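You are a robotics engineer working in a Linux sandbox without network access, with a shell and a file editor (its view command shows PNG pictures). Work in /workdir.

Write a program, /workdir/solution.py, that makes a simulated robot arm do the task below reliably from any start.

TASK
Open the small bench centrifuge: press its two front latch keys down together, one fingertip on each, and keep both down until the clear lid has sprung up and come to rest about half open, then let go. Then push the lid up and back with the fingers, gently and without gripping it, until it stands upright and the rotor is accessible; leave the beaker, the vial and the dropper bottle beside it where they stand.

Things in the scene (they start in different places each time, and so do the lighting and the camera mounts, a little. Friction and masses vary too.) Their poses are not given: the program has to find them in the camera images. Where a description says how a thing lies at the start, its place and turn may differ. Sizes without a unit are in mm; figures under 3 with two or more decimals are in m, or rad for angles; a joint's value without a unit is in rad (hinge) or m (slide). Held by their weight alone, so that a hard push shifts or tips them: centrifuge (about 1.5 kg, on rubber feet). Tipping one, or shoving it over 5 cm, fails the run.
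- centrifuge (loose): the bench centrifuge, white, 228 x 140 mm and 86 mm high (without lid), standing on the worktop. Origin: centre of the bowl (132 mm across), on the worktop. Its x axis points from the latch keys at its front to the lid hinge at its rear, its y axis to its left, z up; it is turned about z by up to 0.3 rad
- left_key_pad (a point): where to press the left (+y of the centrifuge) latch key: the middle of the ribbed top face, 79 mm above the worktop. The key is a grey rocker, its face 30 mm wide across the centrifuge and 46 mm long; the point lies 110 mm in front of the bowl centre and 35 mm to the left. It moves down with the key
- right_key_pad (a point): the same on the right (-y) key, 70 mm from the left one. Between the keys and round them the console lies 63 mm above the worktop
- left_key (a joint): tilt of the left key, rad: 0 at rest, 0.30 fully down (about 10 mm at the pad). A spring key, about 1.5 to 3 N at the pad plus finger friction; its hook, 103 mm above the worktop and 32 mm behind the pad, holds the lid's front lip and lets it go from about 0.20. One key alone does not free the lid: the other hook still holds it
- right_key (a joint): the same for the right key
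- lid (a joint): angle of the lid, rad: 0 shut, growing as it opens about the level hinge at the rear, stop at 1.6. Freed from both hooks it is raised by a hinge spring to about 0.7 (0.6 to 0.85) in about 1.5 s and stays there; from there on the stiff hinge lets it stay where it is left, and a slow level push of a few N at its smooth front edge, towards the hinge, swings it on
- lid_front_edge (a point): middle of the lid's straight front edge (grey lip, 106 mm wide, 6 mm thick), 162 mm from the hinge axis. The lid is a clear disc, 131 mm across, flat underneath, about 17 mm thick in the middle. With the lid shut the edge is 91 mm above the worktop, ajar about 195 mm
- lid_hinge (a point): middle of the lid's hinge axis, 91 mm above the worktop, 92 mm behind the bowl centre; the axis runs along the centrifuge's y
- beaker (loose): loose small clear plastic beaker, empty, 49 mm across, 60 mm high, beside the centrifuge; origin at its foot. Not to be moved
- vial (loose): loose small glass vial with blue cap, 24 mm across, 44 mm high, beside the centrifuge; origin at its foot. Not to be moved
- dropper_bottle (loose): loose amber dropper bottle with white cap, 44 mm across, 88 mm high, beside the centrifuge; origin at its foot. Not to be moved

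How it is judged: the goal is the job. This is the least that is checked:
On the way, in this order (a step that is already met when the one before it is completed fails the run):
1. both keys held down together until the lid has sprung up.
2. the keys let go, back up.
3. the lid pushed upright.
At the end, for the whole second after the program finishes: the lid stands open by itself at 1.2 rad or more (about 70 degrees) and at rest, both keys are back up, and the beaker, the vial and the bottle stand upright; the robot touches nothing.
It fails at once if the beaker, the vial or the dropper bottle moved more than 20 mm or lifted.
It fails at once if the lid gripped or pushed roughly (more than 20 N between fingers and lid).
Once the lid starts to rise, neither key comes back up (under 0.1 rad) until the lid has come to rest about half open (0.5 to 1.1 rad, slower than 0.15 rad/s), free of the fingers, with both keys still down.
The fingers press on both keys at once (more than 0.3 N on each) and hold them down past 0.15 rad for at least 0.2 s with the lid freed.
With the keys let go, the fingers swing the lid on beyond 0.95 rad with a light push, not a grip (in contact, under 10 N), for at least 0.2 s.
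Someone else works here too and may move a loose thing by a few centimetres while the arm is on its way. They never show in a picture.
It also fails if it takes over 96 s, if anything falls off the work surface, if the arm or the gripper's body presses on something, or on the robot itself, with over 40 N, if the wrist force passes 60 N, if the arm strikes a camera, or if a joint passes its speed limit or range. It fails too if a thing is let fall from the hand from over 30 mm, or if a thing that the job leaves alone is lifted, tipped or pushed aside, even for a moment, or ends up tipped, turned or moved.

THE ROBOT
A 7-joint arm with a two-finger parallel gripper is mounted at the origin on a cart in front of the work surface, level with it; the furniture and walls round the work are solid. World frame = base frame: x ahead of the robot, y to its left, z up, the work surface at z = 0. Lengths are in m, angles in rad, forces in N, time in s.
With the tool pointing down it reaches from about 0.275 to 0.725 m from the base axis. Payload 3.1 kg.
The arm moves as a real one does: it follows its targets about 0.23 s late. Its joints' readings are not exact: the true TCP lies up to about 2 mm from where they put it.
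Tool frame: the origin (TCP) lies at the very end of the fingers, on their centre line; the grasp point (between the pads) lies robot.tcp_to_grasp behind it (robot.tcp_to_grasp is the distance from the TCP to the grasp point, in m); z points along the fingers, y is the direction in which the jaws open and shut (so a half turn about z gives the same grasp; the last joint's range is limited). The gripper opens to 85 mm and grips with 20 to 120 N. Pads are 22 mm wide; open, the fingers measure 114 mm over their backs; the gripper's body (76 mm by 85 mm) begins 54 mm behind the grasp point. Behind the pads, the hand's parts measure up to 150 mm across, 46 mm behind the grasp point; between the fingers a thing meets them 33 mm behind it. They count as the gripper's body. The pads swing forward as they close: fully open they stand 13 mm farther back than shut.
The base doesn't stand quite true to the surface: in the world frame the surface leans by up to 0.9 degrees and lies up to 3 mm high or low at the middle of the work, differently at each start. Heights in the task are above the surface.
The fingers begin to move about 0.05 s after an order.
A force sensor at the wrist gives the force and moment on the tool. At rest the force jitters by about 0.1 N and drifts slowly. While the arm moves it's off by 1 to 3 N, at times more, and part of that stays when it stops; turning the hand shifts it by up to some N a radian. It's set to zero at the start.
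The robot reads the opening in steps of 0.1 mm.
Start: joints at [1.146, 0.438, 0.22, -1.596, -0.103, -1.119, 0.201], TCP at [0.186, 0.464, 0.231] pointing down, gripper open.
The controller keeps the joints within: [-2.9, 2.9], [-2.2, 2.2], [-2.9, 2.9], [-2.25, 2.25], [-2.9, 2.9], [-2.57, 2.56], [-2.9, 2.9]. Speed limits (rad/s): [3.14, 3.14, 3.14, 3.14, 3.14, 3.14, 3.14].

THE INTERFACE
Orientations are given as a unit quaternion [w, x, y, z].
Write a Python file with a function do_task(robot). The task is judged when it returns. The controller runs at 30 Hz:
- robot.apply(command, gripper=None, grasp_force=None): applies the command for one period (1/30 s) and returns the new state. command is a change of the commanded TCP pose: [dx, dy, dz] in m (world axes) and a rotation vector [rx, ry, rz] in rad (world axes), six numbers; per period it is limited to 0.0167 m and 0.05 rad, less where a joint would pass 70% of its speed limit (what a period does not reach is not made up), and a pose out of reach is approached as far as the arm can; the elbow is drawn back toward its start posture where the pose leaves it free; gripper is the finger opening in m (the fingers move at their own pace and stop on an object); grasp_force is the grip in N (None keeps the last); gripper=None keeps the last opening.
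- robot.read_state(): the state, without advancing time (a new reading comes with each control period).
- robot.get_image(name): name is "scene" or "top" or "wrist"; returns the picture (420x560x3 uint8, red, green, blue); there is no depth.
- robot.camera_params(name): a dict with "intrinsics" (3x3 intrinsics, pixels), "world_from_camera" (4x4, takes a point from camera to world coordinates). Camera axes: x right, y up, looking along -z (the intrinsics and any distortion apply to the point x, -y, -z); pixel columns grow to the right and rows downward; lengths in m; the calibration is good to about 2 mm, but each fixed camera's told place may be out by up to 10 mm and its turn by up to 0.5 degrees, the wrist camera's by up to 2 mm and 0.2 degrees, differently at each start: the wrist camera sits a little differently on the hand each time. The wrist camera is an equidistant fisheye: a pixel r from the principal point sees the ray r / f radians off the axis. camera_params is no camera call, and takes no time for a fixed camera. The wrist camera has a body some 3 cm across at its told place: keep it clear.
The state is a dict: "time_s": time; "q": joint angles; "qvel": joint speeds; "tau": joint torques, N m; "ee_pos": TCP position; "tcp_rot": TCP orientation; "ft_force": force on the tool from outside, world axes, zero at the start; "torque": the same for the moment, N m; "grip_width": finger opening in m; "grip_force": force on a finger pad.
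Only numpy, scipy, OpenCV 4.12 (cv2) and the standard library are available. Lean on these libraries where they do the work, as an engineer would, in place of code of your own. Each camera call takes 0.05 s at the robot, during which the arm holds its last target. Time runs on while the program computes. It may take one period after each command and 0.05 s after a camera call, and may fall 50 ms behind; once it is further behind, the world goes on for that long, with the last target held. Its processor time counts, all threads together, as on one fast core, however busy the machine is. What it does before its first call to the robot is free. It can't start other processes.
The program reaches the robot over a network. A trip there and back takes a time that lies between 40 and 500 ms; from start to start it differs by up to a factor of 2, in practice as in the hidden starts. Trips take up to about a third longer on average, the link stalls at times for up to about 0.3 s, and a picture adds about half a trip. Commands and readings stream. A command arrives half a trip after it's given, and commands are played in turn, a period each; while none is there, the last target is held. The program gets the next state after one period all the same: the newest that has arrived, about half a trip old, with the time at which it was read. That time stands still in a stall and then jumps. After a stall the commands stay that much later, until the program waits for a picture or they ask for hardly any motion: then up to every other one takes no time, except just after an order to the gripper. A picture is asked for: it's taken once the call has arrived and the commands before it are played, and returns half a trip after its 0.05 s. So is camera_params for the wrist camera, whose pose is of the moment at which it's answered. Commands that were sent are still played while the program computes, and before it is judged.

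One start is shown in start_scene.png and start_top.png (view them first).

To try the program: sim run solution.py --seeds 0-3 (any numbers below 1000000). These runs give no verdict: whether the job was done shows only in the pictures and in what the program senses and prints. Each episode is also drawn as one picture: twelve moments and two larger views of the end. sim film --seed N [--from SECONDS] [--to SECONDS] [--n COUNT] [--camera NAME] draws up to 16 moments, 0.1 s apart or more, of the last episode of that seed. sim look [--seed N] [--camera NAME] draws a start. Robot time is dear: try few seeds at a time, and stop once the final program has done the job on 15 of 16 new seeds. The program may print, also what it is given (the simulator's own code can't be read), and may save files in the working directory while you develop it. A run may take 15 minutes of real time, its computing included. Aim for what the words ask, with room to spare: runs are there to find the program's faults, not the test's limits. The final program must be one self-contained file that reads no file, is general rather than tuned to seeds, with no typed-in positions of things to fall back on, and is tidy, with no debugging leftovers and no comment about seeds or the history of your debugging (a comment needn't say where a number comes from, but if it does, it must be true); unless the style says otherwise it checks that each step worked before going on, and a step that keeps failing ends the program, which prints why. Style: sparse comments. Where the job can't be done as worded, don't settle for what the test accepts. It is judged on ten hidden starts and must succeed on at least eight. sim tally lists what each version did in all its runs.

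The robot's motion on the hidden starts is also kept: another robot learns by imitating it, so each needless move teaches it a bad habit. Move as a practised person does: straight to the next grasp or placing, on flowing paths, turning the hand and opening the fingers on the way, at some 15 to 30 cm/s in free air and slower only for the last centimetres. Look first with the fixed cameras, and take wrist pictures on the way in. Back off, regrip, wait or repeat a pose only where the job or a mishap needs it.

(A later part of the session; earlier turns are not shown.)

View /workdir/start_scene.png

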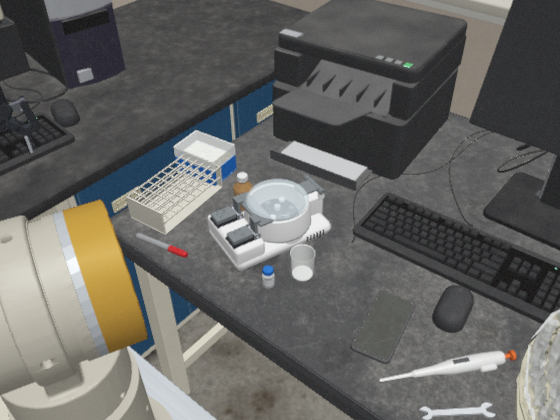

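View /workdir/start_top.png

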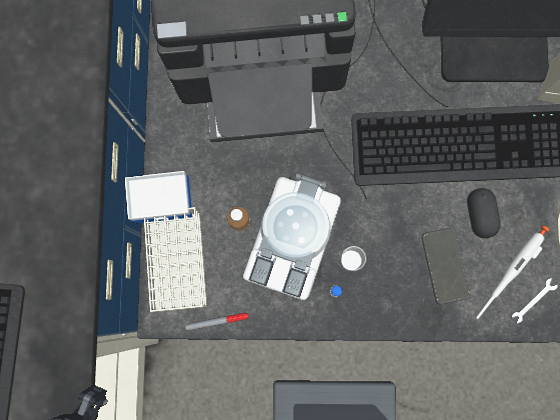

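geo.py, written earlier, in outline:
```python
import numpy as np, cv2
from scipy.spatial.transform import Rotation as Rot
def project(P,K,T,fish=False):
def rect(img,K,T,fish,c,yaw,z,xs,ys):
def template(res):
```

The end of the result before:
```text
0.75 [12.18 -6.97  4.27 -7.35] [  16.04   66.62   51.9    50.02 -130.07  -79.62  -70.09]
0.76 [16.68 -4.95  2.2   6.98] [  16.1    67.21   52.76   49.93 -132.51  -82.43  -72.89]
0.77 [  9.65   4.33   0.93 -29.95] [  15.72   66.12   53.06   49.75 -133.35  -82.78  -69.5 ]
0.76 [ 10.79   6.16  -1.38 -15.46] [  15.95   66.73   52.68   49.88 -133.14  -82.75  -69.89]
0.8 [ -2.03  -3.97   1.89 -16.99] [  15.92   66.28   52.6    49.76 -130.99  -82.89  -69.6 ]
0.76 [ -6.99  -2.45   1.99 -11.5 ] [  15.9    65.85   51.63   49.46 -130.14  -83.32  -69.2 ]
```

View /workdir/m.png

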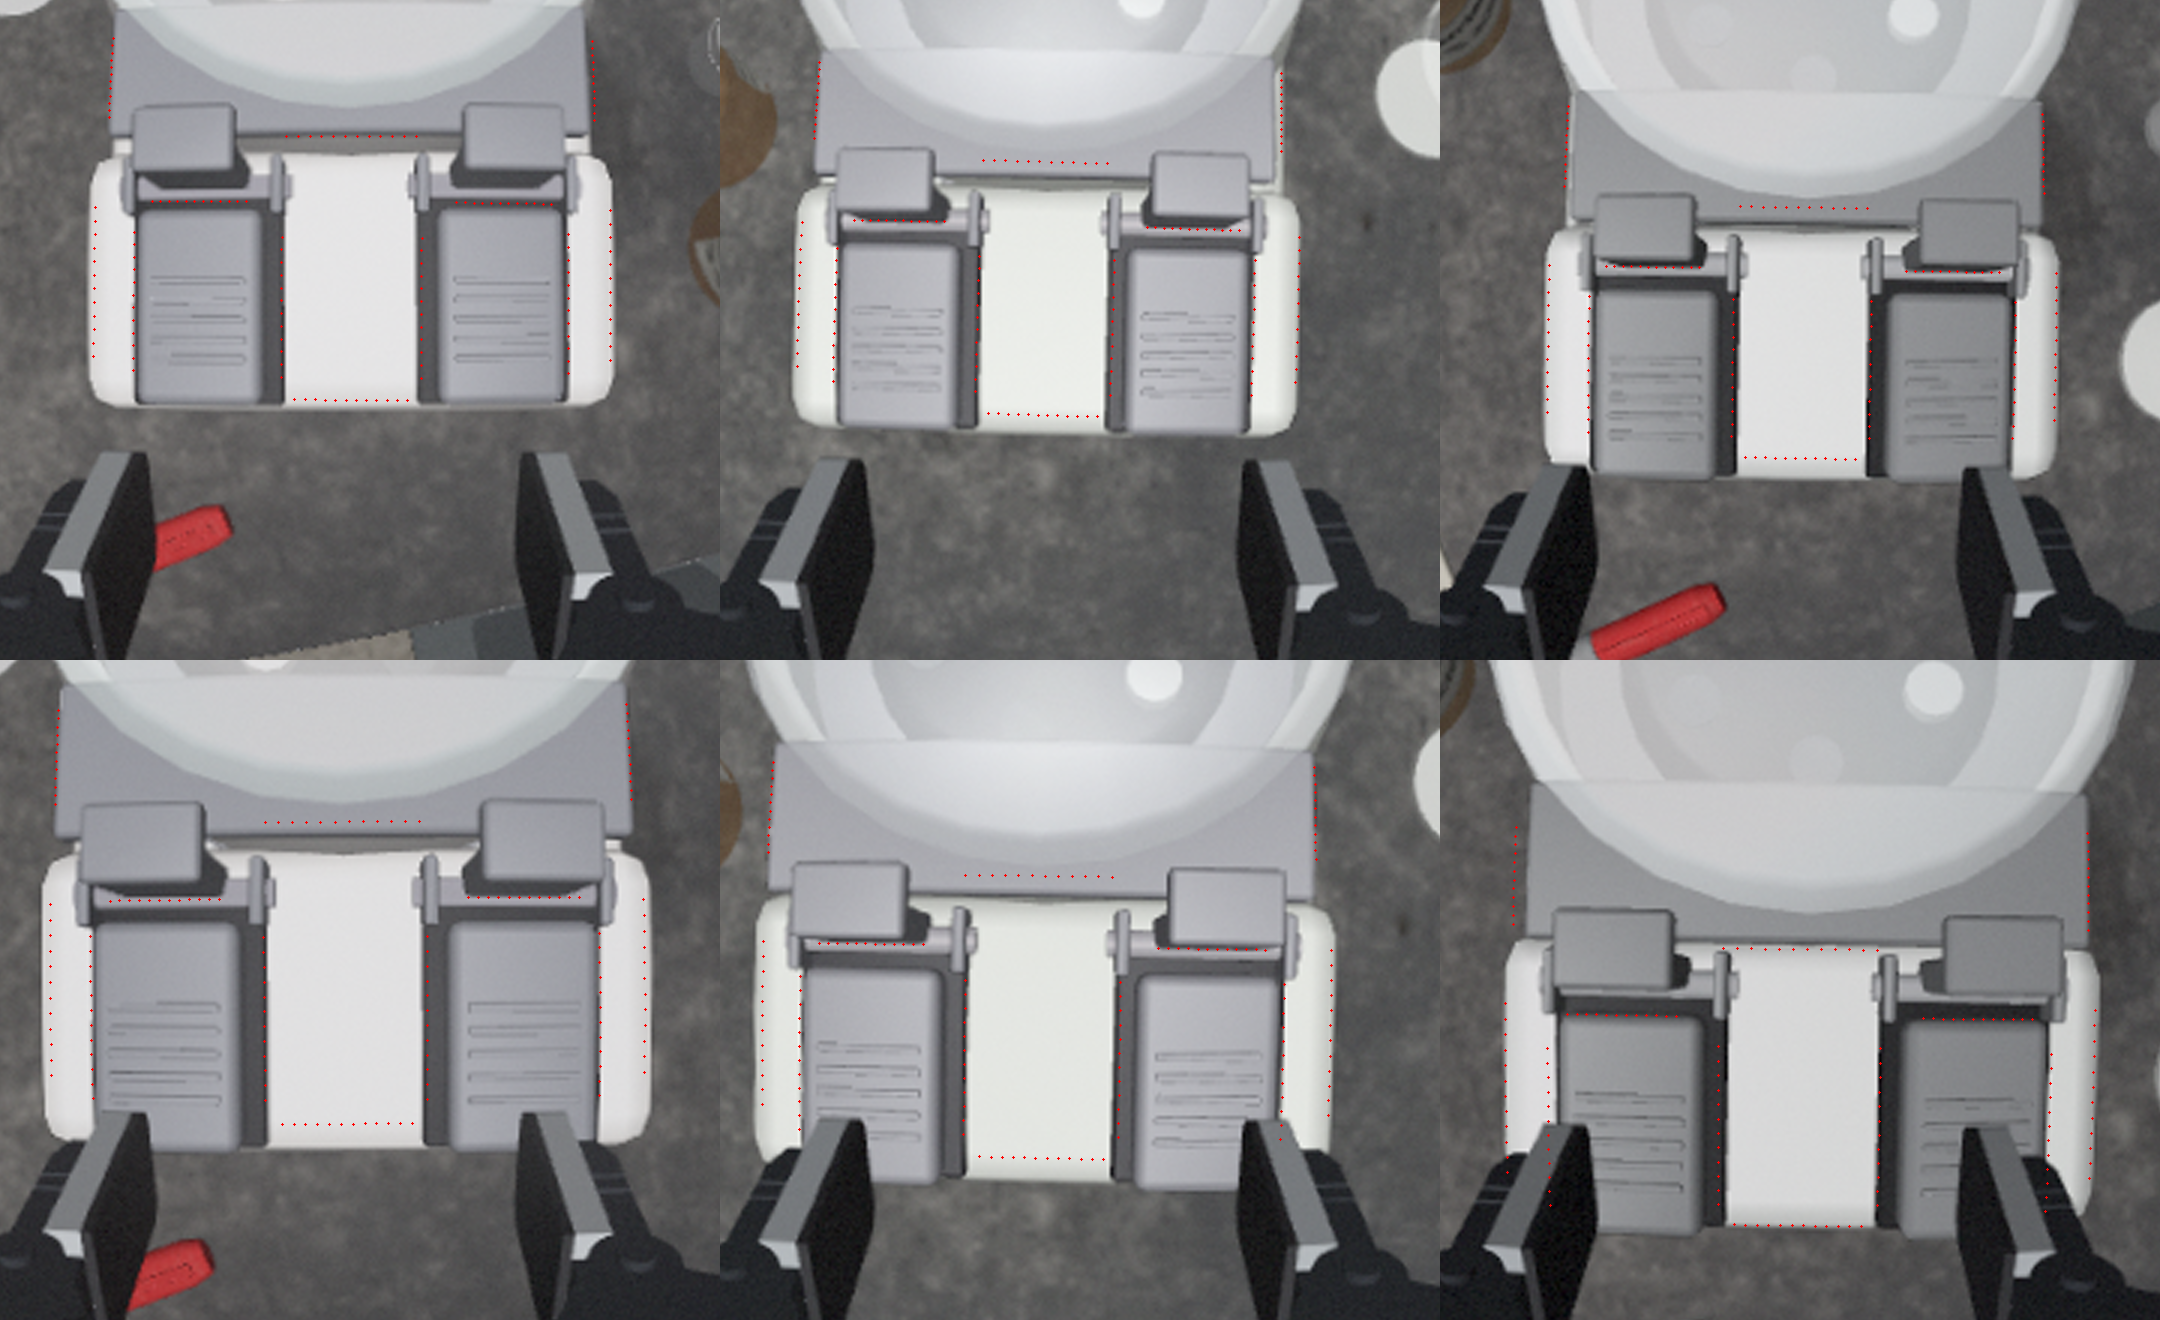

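```bash
cd /workdir; cat > v6.py <<'E'
import pickle,glob
from geo import *
np.set_printoptions(precision=1,suppress=True,linewidth=170)
fs=sorted(glob.glob('d/q_*'))
def bp(D,k,u,v,z):
    p=D[k]['wrist'][1];K,T=p['intrinsics'],p['world_from_camera']
    n=(np.array([(u-1)/3+160,(v-1)/3+110])-K[:2,2])/K[0,0];r=np.hypot(*n)
    d=T[:3,:3]@np.r_[n[0]/r*np.sin(r),-n[1]/r*np.sin(r),-np.cos(r)]
    return Rot.from_euler('z',-D['c'][1]).apply(T[:3,3]+d*(z/1e3-T[2,3])/d[2]-np.r_[D['c'][0],0])*1e3
D=pickle.load(open(fs[0],'rb'))
for name,a,b,z in [('rib',(198,320),(163,1053),79),('ribR',(502,320),(524,1053),79),('keyrear',(198,210),(165,922),79),('keyfront',(198,403),(200,1150),79),('confront',(350,406),(345,1146),58),('lipfront',(350,136),(345,840),91),('conrear',(350,155),(345,854),60),('lipL',(113,90),(58,790),93),('lipR',(586,90),(629,790),93),('inL',(285,300),(268,1030),63.5),('inR',(417,300),(423,1030),63.5),('outL',(135,300),(93,1030),77),('outR',(568,300),(599,1030),77),('sideL',(89,300),(42,1030),56),('sideR',(613,300),(651,1030),56),('hookrear',(185,104),(143,802),103),('hookfront',(185,171),(143,880),103),('hookin',(235,140),(204,840),103),('hookout',(133,140),(82,840),103),('liprear',(350,8),(345,676),94),('disc',(350,106),(345,802),95)]:
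    print(name,bp(D,0,*a,z),bp(D,1,b[0],b[1]-660,z))
E
python3 v6.py
```

```text
rib [-96.5  32.1  79. ] [-95.9  33.8  79. ]
ribR [-96.6 -38.5  79. ] [-95.8 -37.3  79. ]
keyrear [-70.9  32.3  79. ] [-70.   33.3  79. ]
keyfront [-115.9   32.2   79. ] [-115.2   26.6   79. ]
confront [-118.5   -3.    58. ] [-117.9   -1.7   58. ]
lipfront [-55.8  -3.4  91. ] [-55.7  -2.4  91. ]
conrear [-55.1  -3.   60. ] [-54.6  -1.8  60. ]
lipL [-44.8  50.   93. ] [-45.7  51.7  93. ]
lipR [-45.  -56.3  93. ] [-45.9 -55.3  93. ]
inL [-91.7  13.   63.5] [-92.1  14.4  63.5]
inR [-91.8 -19.6  63.5] [-92.1 -18.3  63.5]
outL [-91.9  47.7  77. ] [-91.6  48.8  77. ]
outR [-91.9 -54.7  77. ] [-91.6 -52.9  77. ]
sideL [-91.7  65.2  56. ] [-93.2  66.9  56. ]
sideR [-91.8 -71.3  56. ] [-93.1 -70.3  56. ]
hookrear [-50.6  31.4 103. ] [-50.2  32.7 103. ]
hookfront [-65.   31.1 103. ] [-63.9  32.4 103. ]
hookin [-58.6  20.5 103. ] [-57.1  21.7 103. ]
hookout [-58.2  42.5 103. ] [-56.7  43.7 103. ]
liprear [-27.1  -3.4  94. ] [-25.3  -2.3  94. ]
disc [-49.9  -3.5  95. ] [-49.3  -2.4  95. ]
```

```bash
cd /workdir; cat > solution.py <<'E'
"""Open the bench centrifuge: press both latch keys, let the lid spring up, push it upright."""
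import cv2
import numpy as np
from scipy.ndimage import map_coordinates
from scipy.optimize import least_squares
from scipy.spatial.transform import Rotation as Rot

RATE = 30
MM = 1e-3

# Centrifuge frame: x from the keys to the hinge, y left, z up. A pose is (x, y, z, yaw).
KEY_PAD = np.array([-110, 0, 79]) * MM
KEY_TRAVEL = 10 * MM
HINGE = np.array([92, 0, 91]) * MM
LID_LENGTH = 162 * MM
LID_HALF_THICKNESS = 3 * MM
UPRIGHT = 1.54

# Flat faces seen from above, bottom to top, mirrored in y: x0, x1, y0, y1, z (mm), shade.
FACES = [(-69, 94, 0, 68, 35, 1.0), (-132, -69, 0, 68, 58, 1.0), (-130, -78, 16, 54, 63, 0.25),
         (-129, -84, 20, 50, 79, 0.65), (-81, -74, 17, 53, 72, 0.65), (60, 97, 0, 18, 94, 0.6),
         (-70, -40, 0, 53, 94, 0.6), (-78, -64, 24, 46, 103, 0.65)]
# Edges, mirrored in y: normal axis, place, from, to, z (mm), sign of the brightness step.
EDGES = [(1, 16.3, -126, -88, 63.5, -1), (1, 68.4, -120, -82, 56, -1), (1, 51, -120, -90, 77, 1),
         (1, 53.2, -66, -46, 93, -1), (0, -132, 1, 14, 58, 1), (0, -84.4, 24, 46, 79, -1)]

FINGER_GAP = 62 * MM
PAD_HALF_WIDTH = 11 * MM


class Failure(Exception):
    pass


def turn(yaw):
    return Rot.from_euler("z", yaw)


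def to_world(pose, points):
    points = np.asarray(points)
    return points @ turn(pose[3]).as_matrix().T + pose[:3]


# ---------------------------------------------------------------- vision

class View:
    def __init__(self, image, intrinsics, world_from_camera, fisheye=False):
        self.grey = cv2.cvtColor(image, cv2.COLOR_RGB2GRAY).astype(np.float32)
        self.K, self.T, self.fisheye = np.asarray(intrinsics), np.asarray(world_from_camera), fisheye

    def project(self, points):
        c = (points - self.T[:3, 3]) @ self.T[:3, :3] * [1, -1, -1]
        r = np.hypot(c[..., :1], c[..., 1:2]) + 1e-12
        scale = np.arctan2(r, c[..., 2:]) / r if self.fisheye else 1 / c[..., 2:]
        return c[..., :2] * scale * np.diag(self.K)[:2] + self.K[:2, 2]

    def sample(self, points):
        uv = self.project(points)
        return map_coordinates(self.grey, [uv[..., 1], uv[..., 0]], order=1, mode="nearest")


def plan_template(eye, rear, res, level):
    """The centrifuge as seen from eye (own frame), cast on the plane z = level. Pixel (0, 0) is returned too."""
    corner = np.array([-0.145, -0.082])
    fine = res / 4
    canvas = np.full((4 * int((rear - corner[0]) / res), 4 * int(-2 * corner[1] / res)), 0.3, np.float32)

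    def paint(xy, z, shade):
        cast = eye[:2] + (np.asarray(xy) * MM - eye[:2]) * (eye[2] - level) / (eye[2] - z * MM)
        cv2.fillConvexPoly(canvas, np.round((cast - corner) / fine + 1.5).astype(np.int32)[:, ::-1].copy(), shade)

    for x0, x1, y0, y1, z, shade in FACES:
        for s in (1, -1):
            paint([(x0, s * y0), (x1, s * y0), (x1, s * y1), (x0, s * y1)], z, shade)
    a = np.linspace(0, 2 * np.pi, 40)
    paint(65 * np.c_[np.cos(a), np.sin(a)], 95, 0.88)
    return cv2.resize(canvas, None, fx=0.25, fy=0.25, interpolation=cv2.INTER_AREA), corner


def search(view, guess, reach, yaws, res, rear):
    """Best template match within reach of the guess: (pose, correlation)."""
    level = 0.068
    eye = turn(-guess[3]).apply(view.T[:3, 3] - guess[:3])
    template, corner = plan_template(eye, rear, res, level)
    n = int(reach / res)
    xs, ys = (corner[i] + res * np.arange(-n, template.shape[i] + n) for i in (0, 1))
    grid = np.stack(np.broadcast_arrays(xs[:, None], ys[None], level), -1)
    best = guess, -1
    for yaw in yaws:
        frame = np.r_[guess[:3], yaw]
        uv = view.project(to_world(frame, grid)).astype(np.float32)
        plan = cv2.remap(view.grey, uv, None, cv2.INTER_LINEAR, borderMode=cv2.BORDER_REPLICATE)
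        _, score, _, (j, i) = cv2.minMaxLoc(cv2.matchTemplate(plan, template, cv2.TM_CCOEFF_NORMED))
        if score > best[1]:
            best = np.r_[to_world(frame, [(i - n) * res, (j - n) * res, 0]), yaw], score
    return best


def edge_model():
    points, normals = [], []
    for axis, place, lo, hi, z, sign in EDGES:
        p, n = np.zeros((12, 3)), np.zeros((12, 3))
        p[:, axis], p[:, 1 - axis], p[:, 2] = place, np.linspace(lo, hi, 12), z
        n[:, axis] = sign
        points += [p, p * [1, -1, 1]]
        normals += [n, n * [1, -1, 1]]
    return np.vstack(points) * MM, np.vstack(normals) * MM


def refine(view, pose):
    """Fit the edge model to a close picture: (pose, share of the edge points that agree)."""
    points, normals = edge_model()
    for window in (5, 3, 2):
        steps = np.linspace(-window, window, 41)
        rays = to_world(pose, points[:, None] + steps[:, None] * normals[:, None])
        slope = np.gradient(cv2.GaussianBlur(view.sample(rays), (9, 1), 2), steps, axis=1)
        hits = view.project(rays[np.arange(len(points)), slope.argmax(1)])
        seen = slope.max(1) > 6
        across = view.project(to_world(pose, points + normals)) - view.project(to_world(pose, points))
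        across /= (across ** 2).sum(1, keepdims=True)

        def misfit_mm(p):
            return ((hits - view.project(to_world(p, points))) * across).sum(1) * seen

        pose = least_squares(misfit_mm, pose, loss="cauchy", f_scale=0.6, x_scale=[1, 1, 1, 10], max_nfev=15).x
    return pose, np.mean(seen & (abs(misfit_mm(pose)) < 1))


def find_from_above(view):
    axis = -view.T[:3, 2]
    centre = view.T[:3, 3] - axis * view.T[2, 3] / axis[2]
    return search(view, np.r_[centre, 0], 0.24, np.arange(-0.48, 0.49, 0.04), 4 * MM, 0.11)


def find_close(view, guess):
    pose, _ = search(view, guess, 0.07, guess[3] + np.arange(-0.3, 0.31, 0.05), 3 * MM, -0.02)
    pose, _ = search(view, pose, 0.012, pose[3] + np.arange(-0.06, 0.061, 0.02), 1.5 * MM, -0.02)
    return refine(view, pose)
E
cat > v7.py <<'E'
import pickle,glob,time
from solution import *
np.set_printoptions(precision=1,suppress=True,linewidth=170)
V=lambda d,f=False:View(d[0],d[1]['intrinsics'],d[1]['world_from_camera'],f)
for f in sorted(glob.glob('d/p_*')):
    D=pickle.load(open(f,'rb'));t=time.process_time();p,s=find_from_above(V(D['top']));print(p*1e3,s,time.process_time()-t)
o=[]
for f in sorted(glob.glob('d/q_*')):
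    D=pickle.load(open(f,'rb'));print(find_from_above(V(D[1]['top']))[0]*1e3)
    for k in (0,1):
      v=V(D[k]['wrist'],True)
      for d in ([.04,-.03,0,.1],[-.04,.03,0,-.15],[0,0,0,0]):
        t=time.process_time();x,s=find_close(v,np.r_[D['c'][0],0,D['c'][1]]+d);print(k,x*1e3,round(s,2),round(time.process_time()-t,3))
      im=cv2.resize(D[k]['wrist'][0],None,fx=3,fy=3,interpolation=cv2.INTER_CUBIC)
      for u in v.project(to_world(x,edge_model()[0])): cv2.circle(im,tuple(int(a*3+1.5) for a in u),1,(255,0,0),-1)
      o.append(im[330:990,480:1200])
cv2.imwrite('m.png',np.vstack([np.hstack(o[::2]),np.hstack(o[1::2])])[...,::-1])
E
python3 v7.py
```

```text
[506.4 152.8   0.  320. ] 0.9009225964546204 0.07772030900000004
[ 571.2  134.     0.  -280. ] 0.9116036891937256 0.07451732199999994
[ 518.5  151.5    0.  -200. ]
0 [ 526.2  144.5    1.1 -208. ] 0.99 0.048
0 [ 526.2  144.5    1.1 -208. ] 0.99 0.035
0 [ 526.2  144.5    1.  -207.9] 0.99 0.033
1 [ 527.2  145.9    1.2 -206.3] 1.0 0.034
1 [ 527.2  145.9    1.2 -206.2] 1.0 0.035
1 [ 527.2  145.9    1.2 -206.3] 1.0 0.034
[544.8  85.2   0.   40. ]
0 [543.2  91.4  -4.7  41.6] 0.97 0.038
0 [543.2  91.3  -4.7  41.5] 0.99 0.035
0 [543.2  91.4  -4.7  41.6] 0.97 0.035
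1 [543.9  91.4  -4.2  40.6] 0.97 0.035
1 [543.9  91.4  -4.2  40.4] 0.97 0.036
1 [543.9  91.4  -4.3  40.7] 0.98 0.035
[ 541.6  143.9    0.  -280. ]
0 [ 529.3  145.    -1.8 -282.2] 0.97 0.038
0 [ 529.3  145.    -1.8 -282.1] 0.97 0.037
0 [ 529.3  145.    -1.8 -282. ] 0.97 0.036
1 [ 528.1  143.3   -3.  -291. ] 0.94 0.033
1 [ 528.2  143.3   -3.  -291. ] 0.94 0.035
1 [ 528.1  143.3   -3.  -291.1] 0.94 0.034
```

```bash
cd /workdir; cp solution.py vis.py; (cat vis.py; cat <<'E'
import pickle,time
def quat(q): return Rot.from_quat(q,scalar_first=True)
def hand(yaw,tilt): return Rot.from_euler('z',yaw)*Rot.from_euler('y',-tilt)*Rot.from_euler('x',np.pi)
class Arm:
    def __init__(s,r):
        s.r=r;s.sync();s.log=[]
    def sync(s):
        st=s.r.read_state();s.p=st['ee_pos'].copy();s.R=quat(st['tcp_rot'])
    def step(s,p,R,g=None):
        st=s.r.apply(np.r_[p-s.p,(R*s.R.inv()).as_rotvec()],gripper=g);s.p,s.R=p,R;s.log.append((p,st));return st
    def move(s,p,R,T,g=None):
        p0,R0=s.p,s.R;rv=(R*R0.inv()).as_rotvec();n=int(T*30)
        for i in range(1,n+1):
            u=i/n;u=u**3*(10-15*u+6*u*u)
            s.step(p0+u*(p-p0),Rot.from_rotvec(u*rv)*R0,g)
    def wait(s,n):
        for i in range(n): s.step(s.p,s.R)
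def do_task(robot):
    np.set_printoptions(precision=4,suppress=True)
    a=Arm(robot);D={}
    def pic(n,key):
        im=robot.get_image(n);t=robot.read_state()['time_s'];p=robot.camera_params(n);D[key]=(im,p,t);return View(im,p['intrinsics'],p['world_from_camera'],n=='wrist')
    x,sc=find_from_above(pic('top','top0'));pic('scene','scene0');D['x0']=x;t=.2
    a.move(to_world(x,[-.135,0,.13]),hand(x[3],t),2.4,.062);a.wait(10)
    x,s=find_close(pic('wrist','w0'),x);D['x']=x;print(D['x0'],sc,x,s,robot.read_state()['ee_pos']-a.p);a.sync()
    a.move(to_world(x,[-.106,0,.084]),hand(x[3],t),1);a.wait(10);f0=robot.read_state()['ft_force'][2]
    D['i0']=len(a.log)
    for i in range(150):
        st=a.step(a.p-[0,0,.005/30],a.R)
        if st['ft_force'][2]-f0>12: break
    a.wait(15);D['i1']=len(a.log)
    for k in range(3): pic('scene',f'sA{k}')
    for n in('top','scene','wrist'): pic(n,n+'1')
    a.move(a.p+[0,0,.03],a.R,.8)
    def arc(an): return to_world(x,HINGE+[-.162*np.cos(an)-.003*np.sin(an),0,.162*np.sin(an)-.003*np.cos(an)]+np.array([-.011*np.cos(t)+.021*np.sin(t),0,-.011*np.sin(t)-.021*np.cos(t)]))
    a.move(arc(.5),a.R,1);D['i2']=len(a.log)
    for u in np.linspace(0,1,100): a.step(arc(.5+1.02*u*u*(3-2*u)),a.R)
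    a.wait(10);a.move(a.p+turn(x[3]).apply([-.04,0,.01]),a.R,.7);a.wait(8)
    for n in('top','scene','wrist'): pic(n,n+'2')
    D['log']=a.log
    pickle.dump(D,open(f'/workdir/d/r_{time.time():.3f}.pkl','wb'))
E
) > probe.py; sim run probe.py --seeds 5-7
cat > v8.py <<'E'
import pickle,glob
from vis import *
np.set_printoptions(precision=1,suppress=True,linewidth=170)
o=[]
for f in sorted(glob.glob('d/r_*')):
    D=pickle.load(open(f,'rb'));x=D['x'];L=lambda p:turn(-x[3]).apply(p-x[:3])*1e3
    print(f,[(k,D[k][2]) for k in D if k[0] in 'stw'])
    for p,s in D['log'][D['i0']:D['i1']:5]+D['log'][D['i1']::8]: print(round(s['time_s'],2),L(p),L(s['ee_pos']),turn(-x[3]).apply(s['ft_force']),round(s['grip_width']*1e3,1),s['q'][[3,5]]*100)
    o.append(np.hstack([cv2.resize(D[k][0][100:330,170:400],(420,420)) for k in('top1','scene1','top2','scene2')]+[cv2.resize(D[k][0],(420,315)).__array__() if 0 else D[k][0][:,100:460] for k in ('wrist1','wrist2')]))
cv2.imwrite('m.png',np.vstack(o)[...,::-1])
E
python3 v8.py
```

View /workdir/m.png

```text
seed 5: ran (21.48 s, 0.08 s of it while the program computed)
  peaks (forces smoothed over 0.04 s; joint_speed as a share of its limit): {'wrist_N': 45.38, 'joint_speed': 0.16}
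  printed:
    [ 0.5601  0.1401  0.     -0.12  ] 0.8764398097991943 [ 0.5604  0.1372 -0.0038 -0.1156] 1.0 [ 0.0006 -0.0006 -0.0011]
seed 6: stopped at 11.26 s: the force at the wrist passed 60 N (11.26 s, 0.06 s of it while the program computed)
  peaks (forces smoothed over 0.04 s; joint_speed as a share of its limit): {'wrist_N': 60.03, 'joint_speed': 0.17}
  printed:
    [ 0.5364  0.1346  0.     -0.08  ] 0.9079527258872986 [ 0.5382  0.1352  0.0036 -0.094 ] 1.0 [0.0012 0.0004 0.0034]
seed 7: ran (21.67 s, 0.06 s of it while the program computed)
  peaks (forces smoothed over 0.04 s; joint_speed as a share of its limit): {'wrist_N': 43.16, 'joint_speed': 0.19}
  printed:
    [ 0.5397  0.0904  0.     -0.4   ] 0.9009976983070374 [ 0.5393  0.0925 -0.0003 -0.4112] 1.0 [ 0.0009 -0.0003 -0.0003]
seed 5 drawn, picture: /workdir/pics/film_8_5.png
seed 6 drawn, picture: /workdir/pics/film_8_6.png
seed 7 drawn, picture: /workdir/pics/film_8_7.png
3 run
d/r_1799214370.584.pkl [('top0', 0.2833), ('scene0', 0.7167), ('w0', 3.875), ('sA0', 10.0583), ('sA1', 10.4333), ('sA2', 10.8), ('top1', 11.1833), ('scene1', 11.575), ('wrist1', 11.95), ('top2', 19.0917), ('scene2', 19.4583), ('wrist2', 19.8583)]
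5.46 [-106.    -0.    83.8] [-107.1   -0.    86.6] [ 0.6  0.1 -0.9] 62.1 [-194.5  -38.1]
5.63 [-106.   -0.   83.] [-106.     0.5   85.9] [ 0.3 -0.6 -0.2] 62.1 [-194.5  -37.8]
5.79 [-106.    -0.    82.2] [-105.5    0.8   85.7] [ 0.6 -0.5  0.1] 62.1 [-194.5  -37.7]
5.96 [-106.    -0.    81.3] [-104.9    1.2   85.3] [ 0.3 -0.3  0.4] 62.1 [-194.5  -37.5]
6.12 [-106.    -0.    80.5] [-104.3    1.5   84.7] [ 0.4 -0.1 -0.1] 62.1 [-194.5  -37.2]
6.28 [-106.    -0.    79.7] [-104.8    1.1   83.7] [ 0.  -0.1 -0.2] 62.1 [-194.7  -37. ]
6.46 [-106.    -0.    78.8] [-105.4    0.6   82.5] [ 0.6 -0.  -0.1] 62.1 [-194.9  -36.7]
6.62 [-106.   -0.   78.] [-105.6    0.5   81.6] [ 0.7  0.1 -0. ] 62.1 [-195.1  -36.5]
6.79 [-106.    -0.    77.2] [-105.7    0.4   80.7] [ 0.5 -0.5 -0.1] 62.1 [-195.2  -36.2]
6.96 [-106.    -0.    76.3] [-105.8    0.4   79.9] [ 0.6 -0.1 -0.2] 62.1 [-195.3  -36. ]
7.12 [-106.    -0.    75.5] [-105.8    0.3   79. ] [ 0.1 -0.5  0.6] 62.1 [-195.4  -35.7]
7.29 [-106.    -0.    74.7] [-105.9    0.3   78.2] [-0.6 -0.4  1.2] 62.1 [-195.5  -35.5]
7.45 [-106.    -0.    73.8] [-106.     0.3   77.4] [-1.7 -0.3  2.7] 62.1 [-195.5  -35.3]
7.62 [-106.   -0.   73.] [-106.1    0.3   76.4] [-2.8  0.2  2.9] 62.1 [-195.6  -35.1]
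7.79 [-106.    -0.    72.2] [-106.1    0.3   75.6] [-3.2  0.3  3.6] 62.1 [-195.7  -34.8]
7.96 [-106.    -0.    71.3] [-106.     0.2   74.8] [-3.8  0.3  3.3] 62.1 [-195.7  -34.6]
8.13 [-106.    -0.    70.5] [-106.     0.2   73.9] [-4.1  0.4  3.7] 62.1 [-195.8  -34.3]
8.29 [-106.    -0.    69.7] [-106.     0.2   73.1] [-4.4  0.3  3.8] 62.1 [-195.8  -34.1]
8.46 [-106.    -0.    68.8] [-106.     0.2   72.3] [-4.7  0.3  3.8] 62.1 [-195.9  -33.9]
8.62 [-106.   -0.   68.] [-106.1    0.2   71.5] [-5.7  0.5  5.2] 62.1 [-195.9  -33.7]
8.79 [-106.    -0.    67.2] [-106.2    0.2   70.6] [-6.4  0.4  6.3] 62.1 [-196.   -33.5]
8.96 [-106.    -0.    66.3] [-106.4    0.2   69.8] [-7.9  0.6  7.8] 62.1 [-196.   -33.3]
9.12 [-106.    -0.    65.5] [-106.5    0.2   69. ] [-9.9  1.2 11.4] 62.1 [-196.1  -33.1]
9.28 [-106.    -0.    65.3] [-106.5    0.2   68.6] [-13.9   0.9  20.1] 62.1 [-196.1  -32.9]
9.45 [-106.    -0.    65.3] [-106.4    0.3   68.1] [-18.4   0.9  29.7] 62.1 [-196.1  -32.8]
9.62 [-106.    -0.    65.3] [-106.4    0.3   67.8] [-21.3   0.5  36.8] 62.1 [-196.1  -32.7]
12.21 [-106.    -0.    65.4] [-106.4    0.3   67.7] [-22.4   0.6  39.4] 62.1 [-196.1  -32.7]
12.47 [-106.    -0.    73.6] [-106.4    0.3   67.7] [-22.5   0.6  39.5] 62.1 [-196.1  -32.7]
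12.74 [-106.    -0.    90.8] [-106.4    0.3   67.7] [-22.4   0.7  39.4] 62.1 [-196.1  -32.7]
13.01 [-106.    -0.    95.4] [-107.7   -1.6   76.8] [ 0.2 -0.6  0.7] 62.1 [-195.9  -35.5]
13.28 [-98.2   0.  103.2] [-105.9    0.1   93.2] [ 0.2 -0.3 -0.5] 62.1 [-195.   -39.4]
13.54 [-76.2  -0.  125.2] [-105.1    0.    97. ] [-0.2 -0.4 -0. ] 62.1 [-194.6  -40.9]
13.81 [-59.9  -0.  141.6] [-91.8   0.4 110.6] [ 0.1 -0.9 -0.6] 62.1 [-190.5  -46.5]
14.07 [-58.1   0.  143.4] [-70.8   0.3 131.3] [-0.  -0.4 -0.8] 62.1 [-184.   -54.8]
14.34 [-56.    0.  147.4] [-59.6   0.1 142.7] [ 0.5 -0.5 -0.4] 62.1 [-180.3  -59.5]
14.6 [-51.    0.  155.7] [-58.1   0.3 145.1] [ 0.3 -0.4 -0.4] 62.1 [-179.8  -60.5]
14.88 [-43.   0. 167.] [-54.6   0.3 150.9] [ 0.3 -0.3 -0.2] 62.1 [-178.7  -62.4]
15.14 [-32.1  -0.  179.8] [-48.7   0.3 160.1] [ 0.3  0.2 -0.5] 62.1 [-176.5  -65.6]
15.41 [-18.3   0.  192.7] [-40.    0.3 171.7] [-0.  -0.3 -0.6] 62.1 [-173.1  -70. ]
15.67 [ -2.3  -0.  204.5] [-30.8   0.2 182. ] [ 0.1 -0.9 -0.7] 62.1 [-169.6  -73.9]
15.93 [ 15.    0.  214.2] [-18.9   0.3 193.1] [-1.7 -0.7 -0. ] 62.1 [-165.1  -78.5]
16.21 [ 32.3  -0.  221.3] [ -1.1   0.8 208.7] [-0.  -0.6 -0.3] 62.1 [-158.9  -84.1]
16.48 [ 48.2  -0.  225.9] [ 15.3   0.5 215.7] [0.1 0.1 0.3] 62.1 [-152.7  -89.1]
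16.73 [ 61.3  -0.  228.5] [ 31.3   0.4 221.9] [-0.6 -0.1  0.3] 62.1 [-146.9  -93.3]
17.0 [ 70.3   0.  229.6] [ 47.6   0.4 226.6] [-0.1  0.6  1.5] 62.1 [-141.1  -97.2]
17.27 [ 74.1   0.  229.9] [ 61.    0.4 229.3] [-0.3  0.   1.2] 62.1 [-136.4 -100.1]
17.54 [ 74.2  -0.  229.9] [ 69.9   0.4 230.5] [-0.8  0.3 -0. ] 62.1 [-133.3 -102. ]
17.8 [ 70.5  -0.  230.8] [ 73.7   0.2 230.9] [-0.7  0.2 -0.8] 62.1 [-132.2 -102.8]
18.07 [ 45.6  -0.  237. ] [ 74.6   0.3 231. ] [-0.4 -0.4 -0.2] 62.1 [-132.2 -102.9]
18.34 [ 34.2  -0.  239.9] [ 68.7  -2.  229.4] [-0.3  0.2 -0.2] 62.1 [-134.1 -102.7]
18.61 [ 34.2  -0.  239.9] [ 47.1  -0.9 238.8] [0.5 0.2 0.7] 62.1 [-141.4 -100. ]
d/r_1799214370.884.pkl [('top0', 0.2583), ('scene0', 0.6833), ('w0', 3.7917), ('sA0', 10.35), ('sA1', 10.7), ('sA2', 11.075), ('top1', 11.3667), ('scene1', 11.9), ('wrist1', 12.2667), ('top2', 19.325), ('scene2', 19.6917), ('wrist2', 20.0417)]
5.37 [-106.    -0.    83.8] [-107.2   -0.7   85.6] [ 0.4 -0.6 -0.1] 62.1 [-194.8  -41.6]
5.53 [-106.   -0.   83.] [-106.2    0.3   85.1] [-0.2  0.   0.3] 62.1 [-194.8  -41.3]
5.7 [-106.    -0.    82.2] [-105.6    1.1   84.9] [ 0.3 -0.4 -0.3] 62.1 [-194.8  -41.2]
5.87 [-106.    -0.    81.3] [-104.9    2.    84.8] [-0.  -0.2  0.3] 62.1 [-194.8  -41. ]
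6.03 [-106.    -0.    80.5] [-105.4    1.1   83.9] [ 0.1 -0.3  0.4] 62.1 [-195.1  -40.8]
6.2 [-106.    -0.    79.7] [-105.9    0.4   82.5] [0.  0.1 0. ] 62.1 [-195.4  -40.5]
6.37 [-106.    -0.    78.8] [-106.     0.2   81.6] [-0.  -0.1  0.2] 62.1 [-195.6  -40.2]
6.53 [-106.   -0.   78.] [-106.1    0.1   80.7] [-0.  -0.3  0.5] 62.1 [-195.8  -39.9]
6.69 [-106.    -0.    77.2] [-106.1    0.1   79.9] [ 0.3 -0.1  0.3] 62.1 [-195.9  -39.7]
6.87 [-106.    -0.    76.3] [-106.1    0.1   79. ] [ 0.1 -0.2  0.3] 62.1 [-196.1  -39.4]
7.02 [-106.    -0.    75.5] [-106.1    0.1   78.3] [ 0.  -0.2  0.4] 62.1 [-196.2  -39.2]
7.19 [-106.    -0.    74.7] [-106.1    0.1   77.4] [ 0.2 -0.3  0.3] 62.1 [-196.3  -38.9]
7.36 [-106.    -0.    73.8] [-106.1    0.1   76.6] [-0.2  0.   1.2] 62.1 [-196.4  -38.6]
7.53 [-106.   -0.   73.] [-106.2    0.1   75.7] [-1.2 -0.3  1.6] 62.1 [-196.5  -38.4]
7.7 [-106.    -0.    72.2] [-106.3    0.1   74.8] [-2.4  0.2  3.1] 62.1 [-196.6  -38.2]
7.85 [-106.    -0.    71.3] [-106.4    0.1   74. ] [-3.4  0.4  3.1] 62.1 [-196.7  -37.9]
8.03 [-106.    -0.    70.5] [-106.4    0.    73.1] [-3.9 -0.1  3.6] 62.1 [-196.8  -37.7]
8.19 [-106.    -0.    69.7] [-106.3    0.    72.3] [-4.5  0.1  3.2] 62.1 [-196.9  -37.4]
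8.37 [-106.    -0.    68.8] [-106.3    0.    71.4] [-4.7 -0.   3.1] 62.1 [-196.9  -37.2]
8.52 [-106.   -0.   68.] [-106.3    0.    70.7] [-5.5  0.   3.9] 62.1 [-197.  -37.]
8.7 [-106.    -0.    67.2] [-106.4    0.    69.7] [-5.9  0.   3.8] 62.1 [-197.1  -36.7]
8.87 [-106.    -0.    66.3] [-106.6    0.    68.9] [-6.9  0.2  4.8] 62.1 [-197.1  -36.5]
9.03 [-106.    -0.    65.5] [-106.7    0.    68.1] [-7.6  0.3  5.2] 62.1 [-197.2  -36.3]
9.2 [-106.    -0.    64.7] [-106.7    0.    67.2] [-8.6  0.4  6.7] 62.1 [-197.3  -36.1]
9.37 [-106.    -0.    63.8] [-106.9    0.    66.4] [-9.6  0.1  8. ] 62.1 [-197.3  -35.8]
9.51 [-106.    -0.    63.3] [-106.9    0.1   65.9] [-13.2  -0.5  15.8] 62.1 [-197.3  -35.7]
9.7 [-106.    -0.    63.3] [-106.8    0.2   65.4] [-17.8  -1.3  26.1] 62.1 [-197.4  -35.5]
9.87 [-106.    -0.    63.3] [-106.8    0.2   65. ] [-21.2  -2.1  34. ] 62.1 [-197.4  -35.4]
12.51 [-106.    -0.    63.4] [-106.8    0.2   64.9] [-22.5  -2.5  37. ] 62.1 [-197.4  -35.3]
12.78 [-106.    -0.    71.6] [-106.8    0.3   64.9] [-22.4  -2.5  36.9] 62.1 [-197.4  -35.3]
13.03 [-106.    -0.    88.8] [-106.8    0.2   64.9] [-22.8  -2.3  36.9] 62.1 [-197.4  -35.3]
13.31 [-106.    -0.    93.4] [-107.3   -2.9   74.5] [ 2.2 -0.5  0.2] 62.1 [-197.3  -38.4]
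13.57 [-98.2  -0.  101.5] [-106.2   -0.4   90.3] [ 0.3 -0.6 -0.1] 62.1 [-196.4  -42.3]
13.84 [-76.2   0.  124.5] [-105.    -0.4   94.7] [-0.4 -0.4 -0.9] 62.1 [-195.9  -43.9]
14.11 [-59.9  -0.  141.5] [-90.8   0.  109.8] [-0.  -0.1 -0.6] 62.1 [-192.4  -49.4]
14.38 [-58.1  -0.  143.4] [-69.3   0.  131.9] [ 1.   0.1 -0.1] 62.1 [-186.7  -57.4]
14.64 [-56.    0.  147.4] [-59.7  -0.1 142.1] [-0.1 -0.2 -0.7] 62.1 [-184.   -61.3]
14.91 [-51.    0.  155.7] [-58.2  -0.  144.6] [ 0.2 -0.2  0.8] 62.1 [-183.6  -62.3]
15.18 [-43.  -0. 167.] [-54.6   0.  150.6] [ 0.3  0.3 -0.7] 62.1 [-182.6  -64.2]
15.44 [-32.1   0.  179.8] [-48.5   0.  160. ] [-0.4  0.6 -0.3] 62.1 [-180.6  -67.4]
15.71 [-18.3   0.  192.7] [-40.8  -0.  170.3] [ 0.7  0.6 -0.6] 62.1 [-178.  -71.]
15.97 [ -2.3   0.  204.5] [-29.8   0.  182.6] [-1.5 -1.5  0.5] 62.1 [-174.3  -75.5]
16.23 [ 15.    0.  214.2] [-15.5   0.  195.2] [-0.8 -1.1 -0.9] 62.1 [-169.6  -80.3]
16.49 [ 32.3   0.  221.3] [  0.5   0.3 207.4] [ 0.2 -0.3  0.5] 62.1 [-164.5  -84.9]
16.77 [ 48.2   0.  225.9] [ 18.4   0.5 217.7] [-0.6 -0.2 -0.6] 62.1 [-158.9  -89.4]
17.04 [ 61.3   0.  228.5] [ 35.6   0.2 222.8] [-1.3 -0.1  0.5] 62.1 [-153.6  -93.2]
17.31 [ 70.3   0.  229.6] [ 50.9   0.1 226.7] [-0.3  0.1  1.4] 62.1 [-149.   -96.1]
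17.57 [ 74.1  -0.  229.9] [ 63.1   0.1 229. ] [-1.1 -0.   0.5] 62.1 [-145.4  -98.3]
17.82 [ 74.2   0.  229.9] [ 70.4   0.1 229.9] [-0.8  0.  -0.2] 62.1 [-143.4  -99.5]
18.11 [ 70.5   0.  230.8] [ 73.6   0.1 230.2] [-1.1 -0.   0.4] 62.1 [-142.7 -100. ]
18.38 [ 45.6   0.  237. ] [ 74.4   0.2 230. ] [-1.3 -0.7  0.5] 62.1 [-142.7 -100.1]
18.64 [ 34.2   0.  239.9] [ 65.4  -3.5 230.4] [ 1.3 -0.4 -0.8] 62.1 [-145.5  -99.9]
18.91 [ 34.2   0.  239.9] [ 42.3  -0.1 239.2] [-1.2 -1.   0.9] 62.1 [-151.4  -98.2]
```

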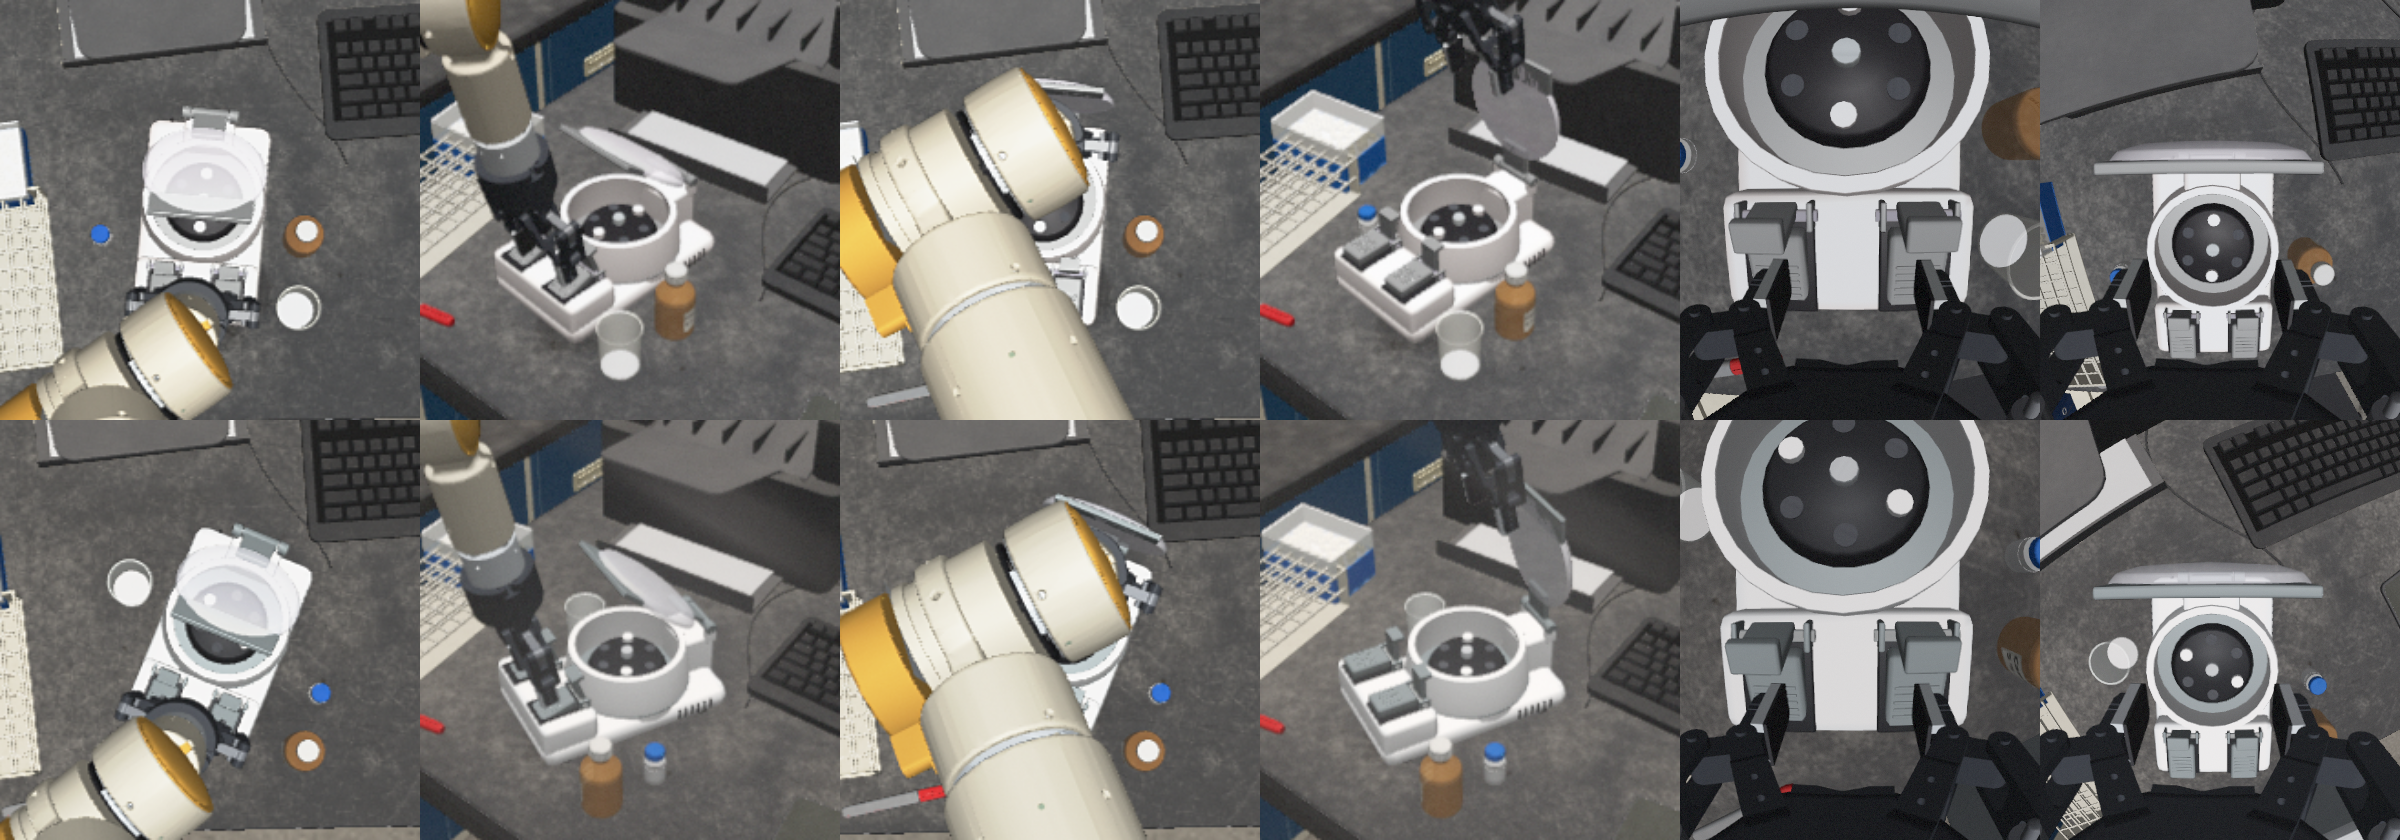

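```bash
cd /workdir; sim film --seed 5 --from 8.3 --to 11.3 --n 16 --camera scene; cat > v9.py <<'E'
import pickle,glob
from vis import *
np.set_printoptions(precision=1,suppress=True,linewidth=170)
V=lambda d,f=False:View(d[0],d[1]['intrinsics'],d[1]['world_from_camera'],f)
for f in sorted(glob.glob('d/r_*')):
    D=pickle.load(open(f,'rb'));x=D['x']
    g=np.stack(np.broadcast_arrays(np.linspace(-.032,-.015,6)[:,None],np.linspace(-.015,.015,9)[None],.06),-1)
    for k in('w0','wrist1'):
        v=V(D[k],True);print(np.median(v.sample(to_world(x,g))),np.median(v.sample(to_world(x,g*[1,.6,1]+[-.08,0,.003]))))
    v=V(D['wrist2'],True);A=np.arange(.6,1.7,.01);y=np.linspace(-.05,.05,41)
    def E(a,o): return np.stack(np.broadcast_arrays((.092-.16*np.cos(a)+o*np.sin(a))[:,None],y[None],(.091+.16*np.sin(a)+o*np.cos(a))[:,None]),-1)
    sc=np.percentile(abs(v.sample(to_world(x,E(A,-.0015)))-v.sample(to_world(x,E(A,-.0045)))),25,axis=1);print(A[sc.argmax()],sc)
    a,b=[cv2.GaussianBlur(V(D[k]).grey,(0,0),1) for k in('sA1','sA2')];print(np.percentile(abs(a-b),[50,99,99.9,100]))
E
python3 v9.py
```

```text
picture: /workdir/pics/part_0_5.png
199.34572 225.93857
76.773636 217.0
1.540000000000001 [ 0.4  0.5  0.6  0.7  0.6  0.7  0.4  0.5  0.6  0.7  0.5  0.4  0.2  0.3  0.3  0.3  0.4  0.2  0.3  0.6  0.6  0.9  0.5  1.4  0.7  0.6  0.5  0.7  0.5  0.5  0.6  0.5  0.7
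  1.   1.9  2.   1.   0.5  1.3  0.4  1.8  1.3  1.3  3.8  3.9  5.8  4.7  1.8  1.3  1.   1.7  1.6  1.8  0.9  0.8  0.9  1.6  1.6  1.7  1.5  1.4  2.2  2.6  1.4  1.3  1.2
  2.1  2.2  1.4  1.6  1.3  1.6  1.7  2.5  3.8  4.2  2.   1.7  2.3  0.6  1.8  4.1  1.1  2.7  5.   2.9  3.3  1.7  2.2  1.8  0.5  0.5  0.2  6.  64.8  5.8  1.9 43.6 13.8
 39.9 26.2 64.1 45.2  8.8  4.7  1.4  1.9  1.7  1.1  0.7]
[ 0.4  2.6 31.1 93.3]
197.9482 233.46243
67.35054 217.0726
1.5300000000000007 [ 0.2  0.3  0.2  0.3  0.4  0.3  0.4  0.5  0.5  0.5  0.3  0.3  0.3  0.4  0.3  0.3  0.4  0.3  0.2  0.5  0.6  0.5  0.7  0.3  0.7  0.6  0.6  0.5  0.5  0.4  0.6  0.6  0.6
  0.7  1.5  0.9  0.8  0.8  0.7  0.9  1.6  3.   1.3  2.1  4.1  4.   2.9  2.6  1.7  1.5  1.5  2.3  1.5  1.7  0.9  0.9  1.3  1.7  1.2  1.1  0.9  1.1  1.3  1.   0.8  2.7
  2.   1.8  2.3  1.9  1.2  1.6  1.2  1.5  2.   0.9  1.3  1.4  1.   1.3  2.2  4.3  2.2  2.5  3.2  3.6  2.4  2.6  4.4  1.8  0.9  0.8 42.8 70.3 25.1 13.4 13.8 40.1  2.8
 31.7 50.6 21.4 13.6  3.   1.2  2.3  2.1  2.4  1.6  1.5]
[ 0.4  2.3 25.1 56.6]
```

View /workdir/pics/part_0_5.png

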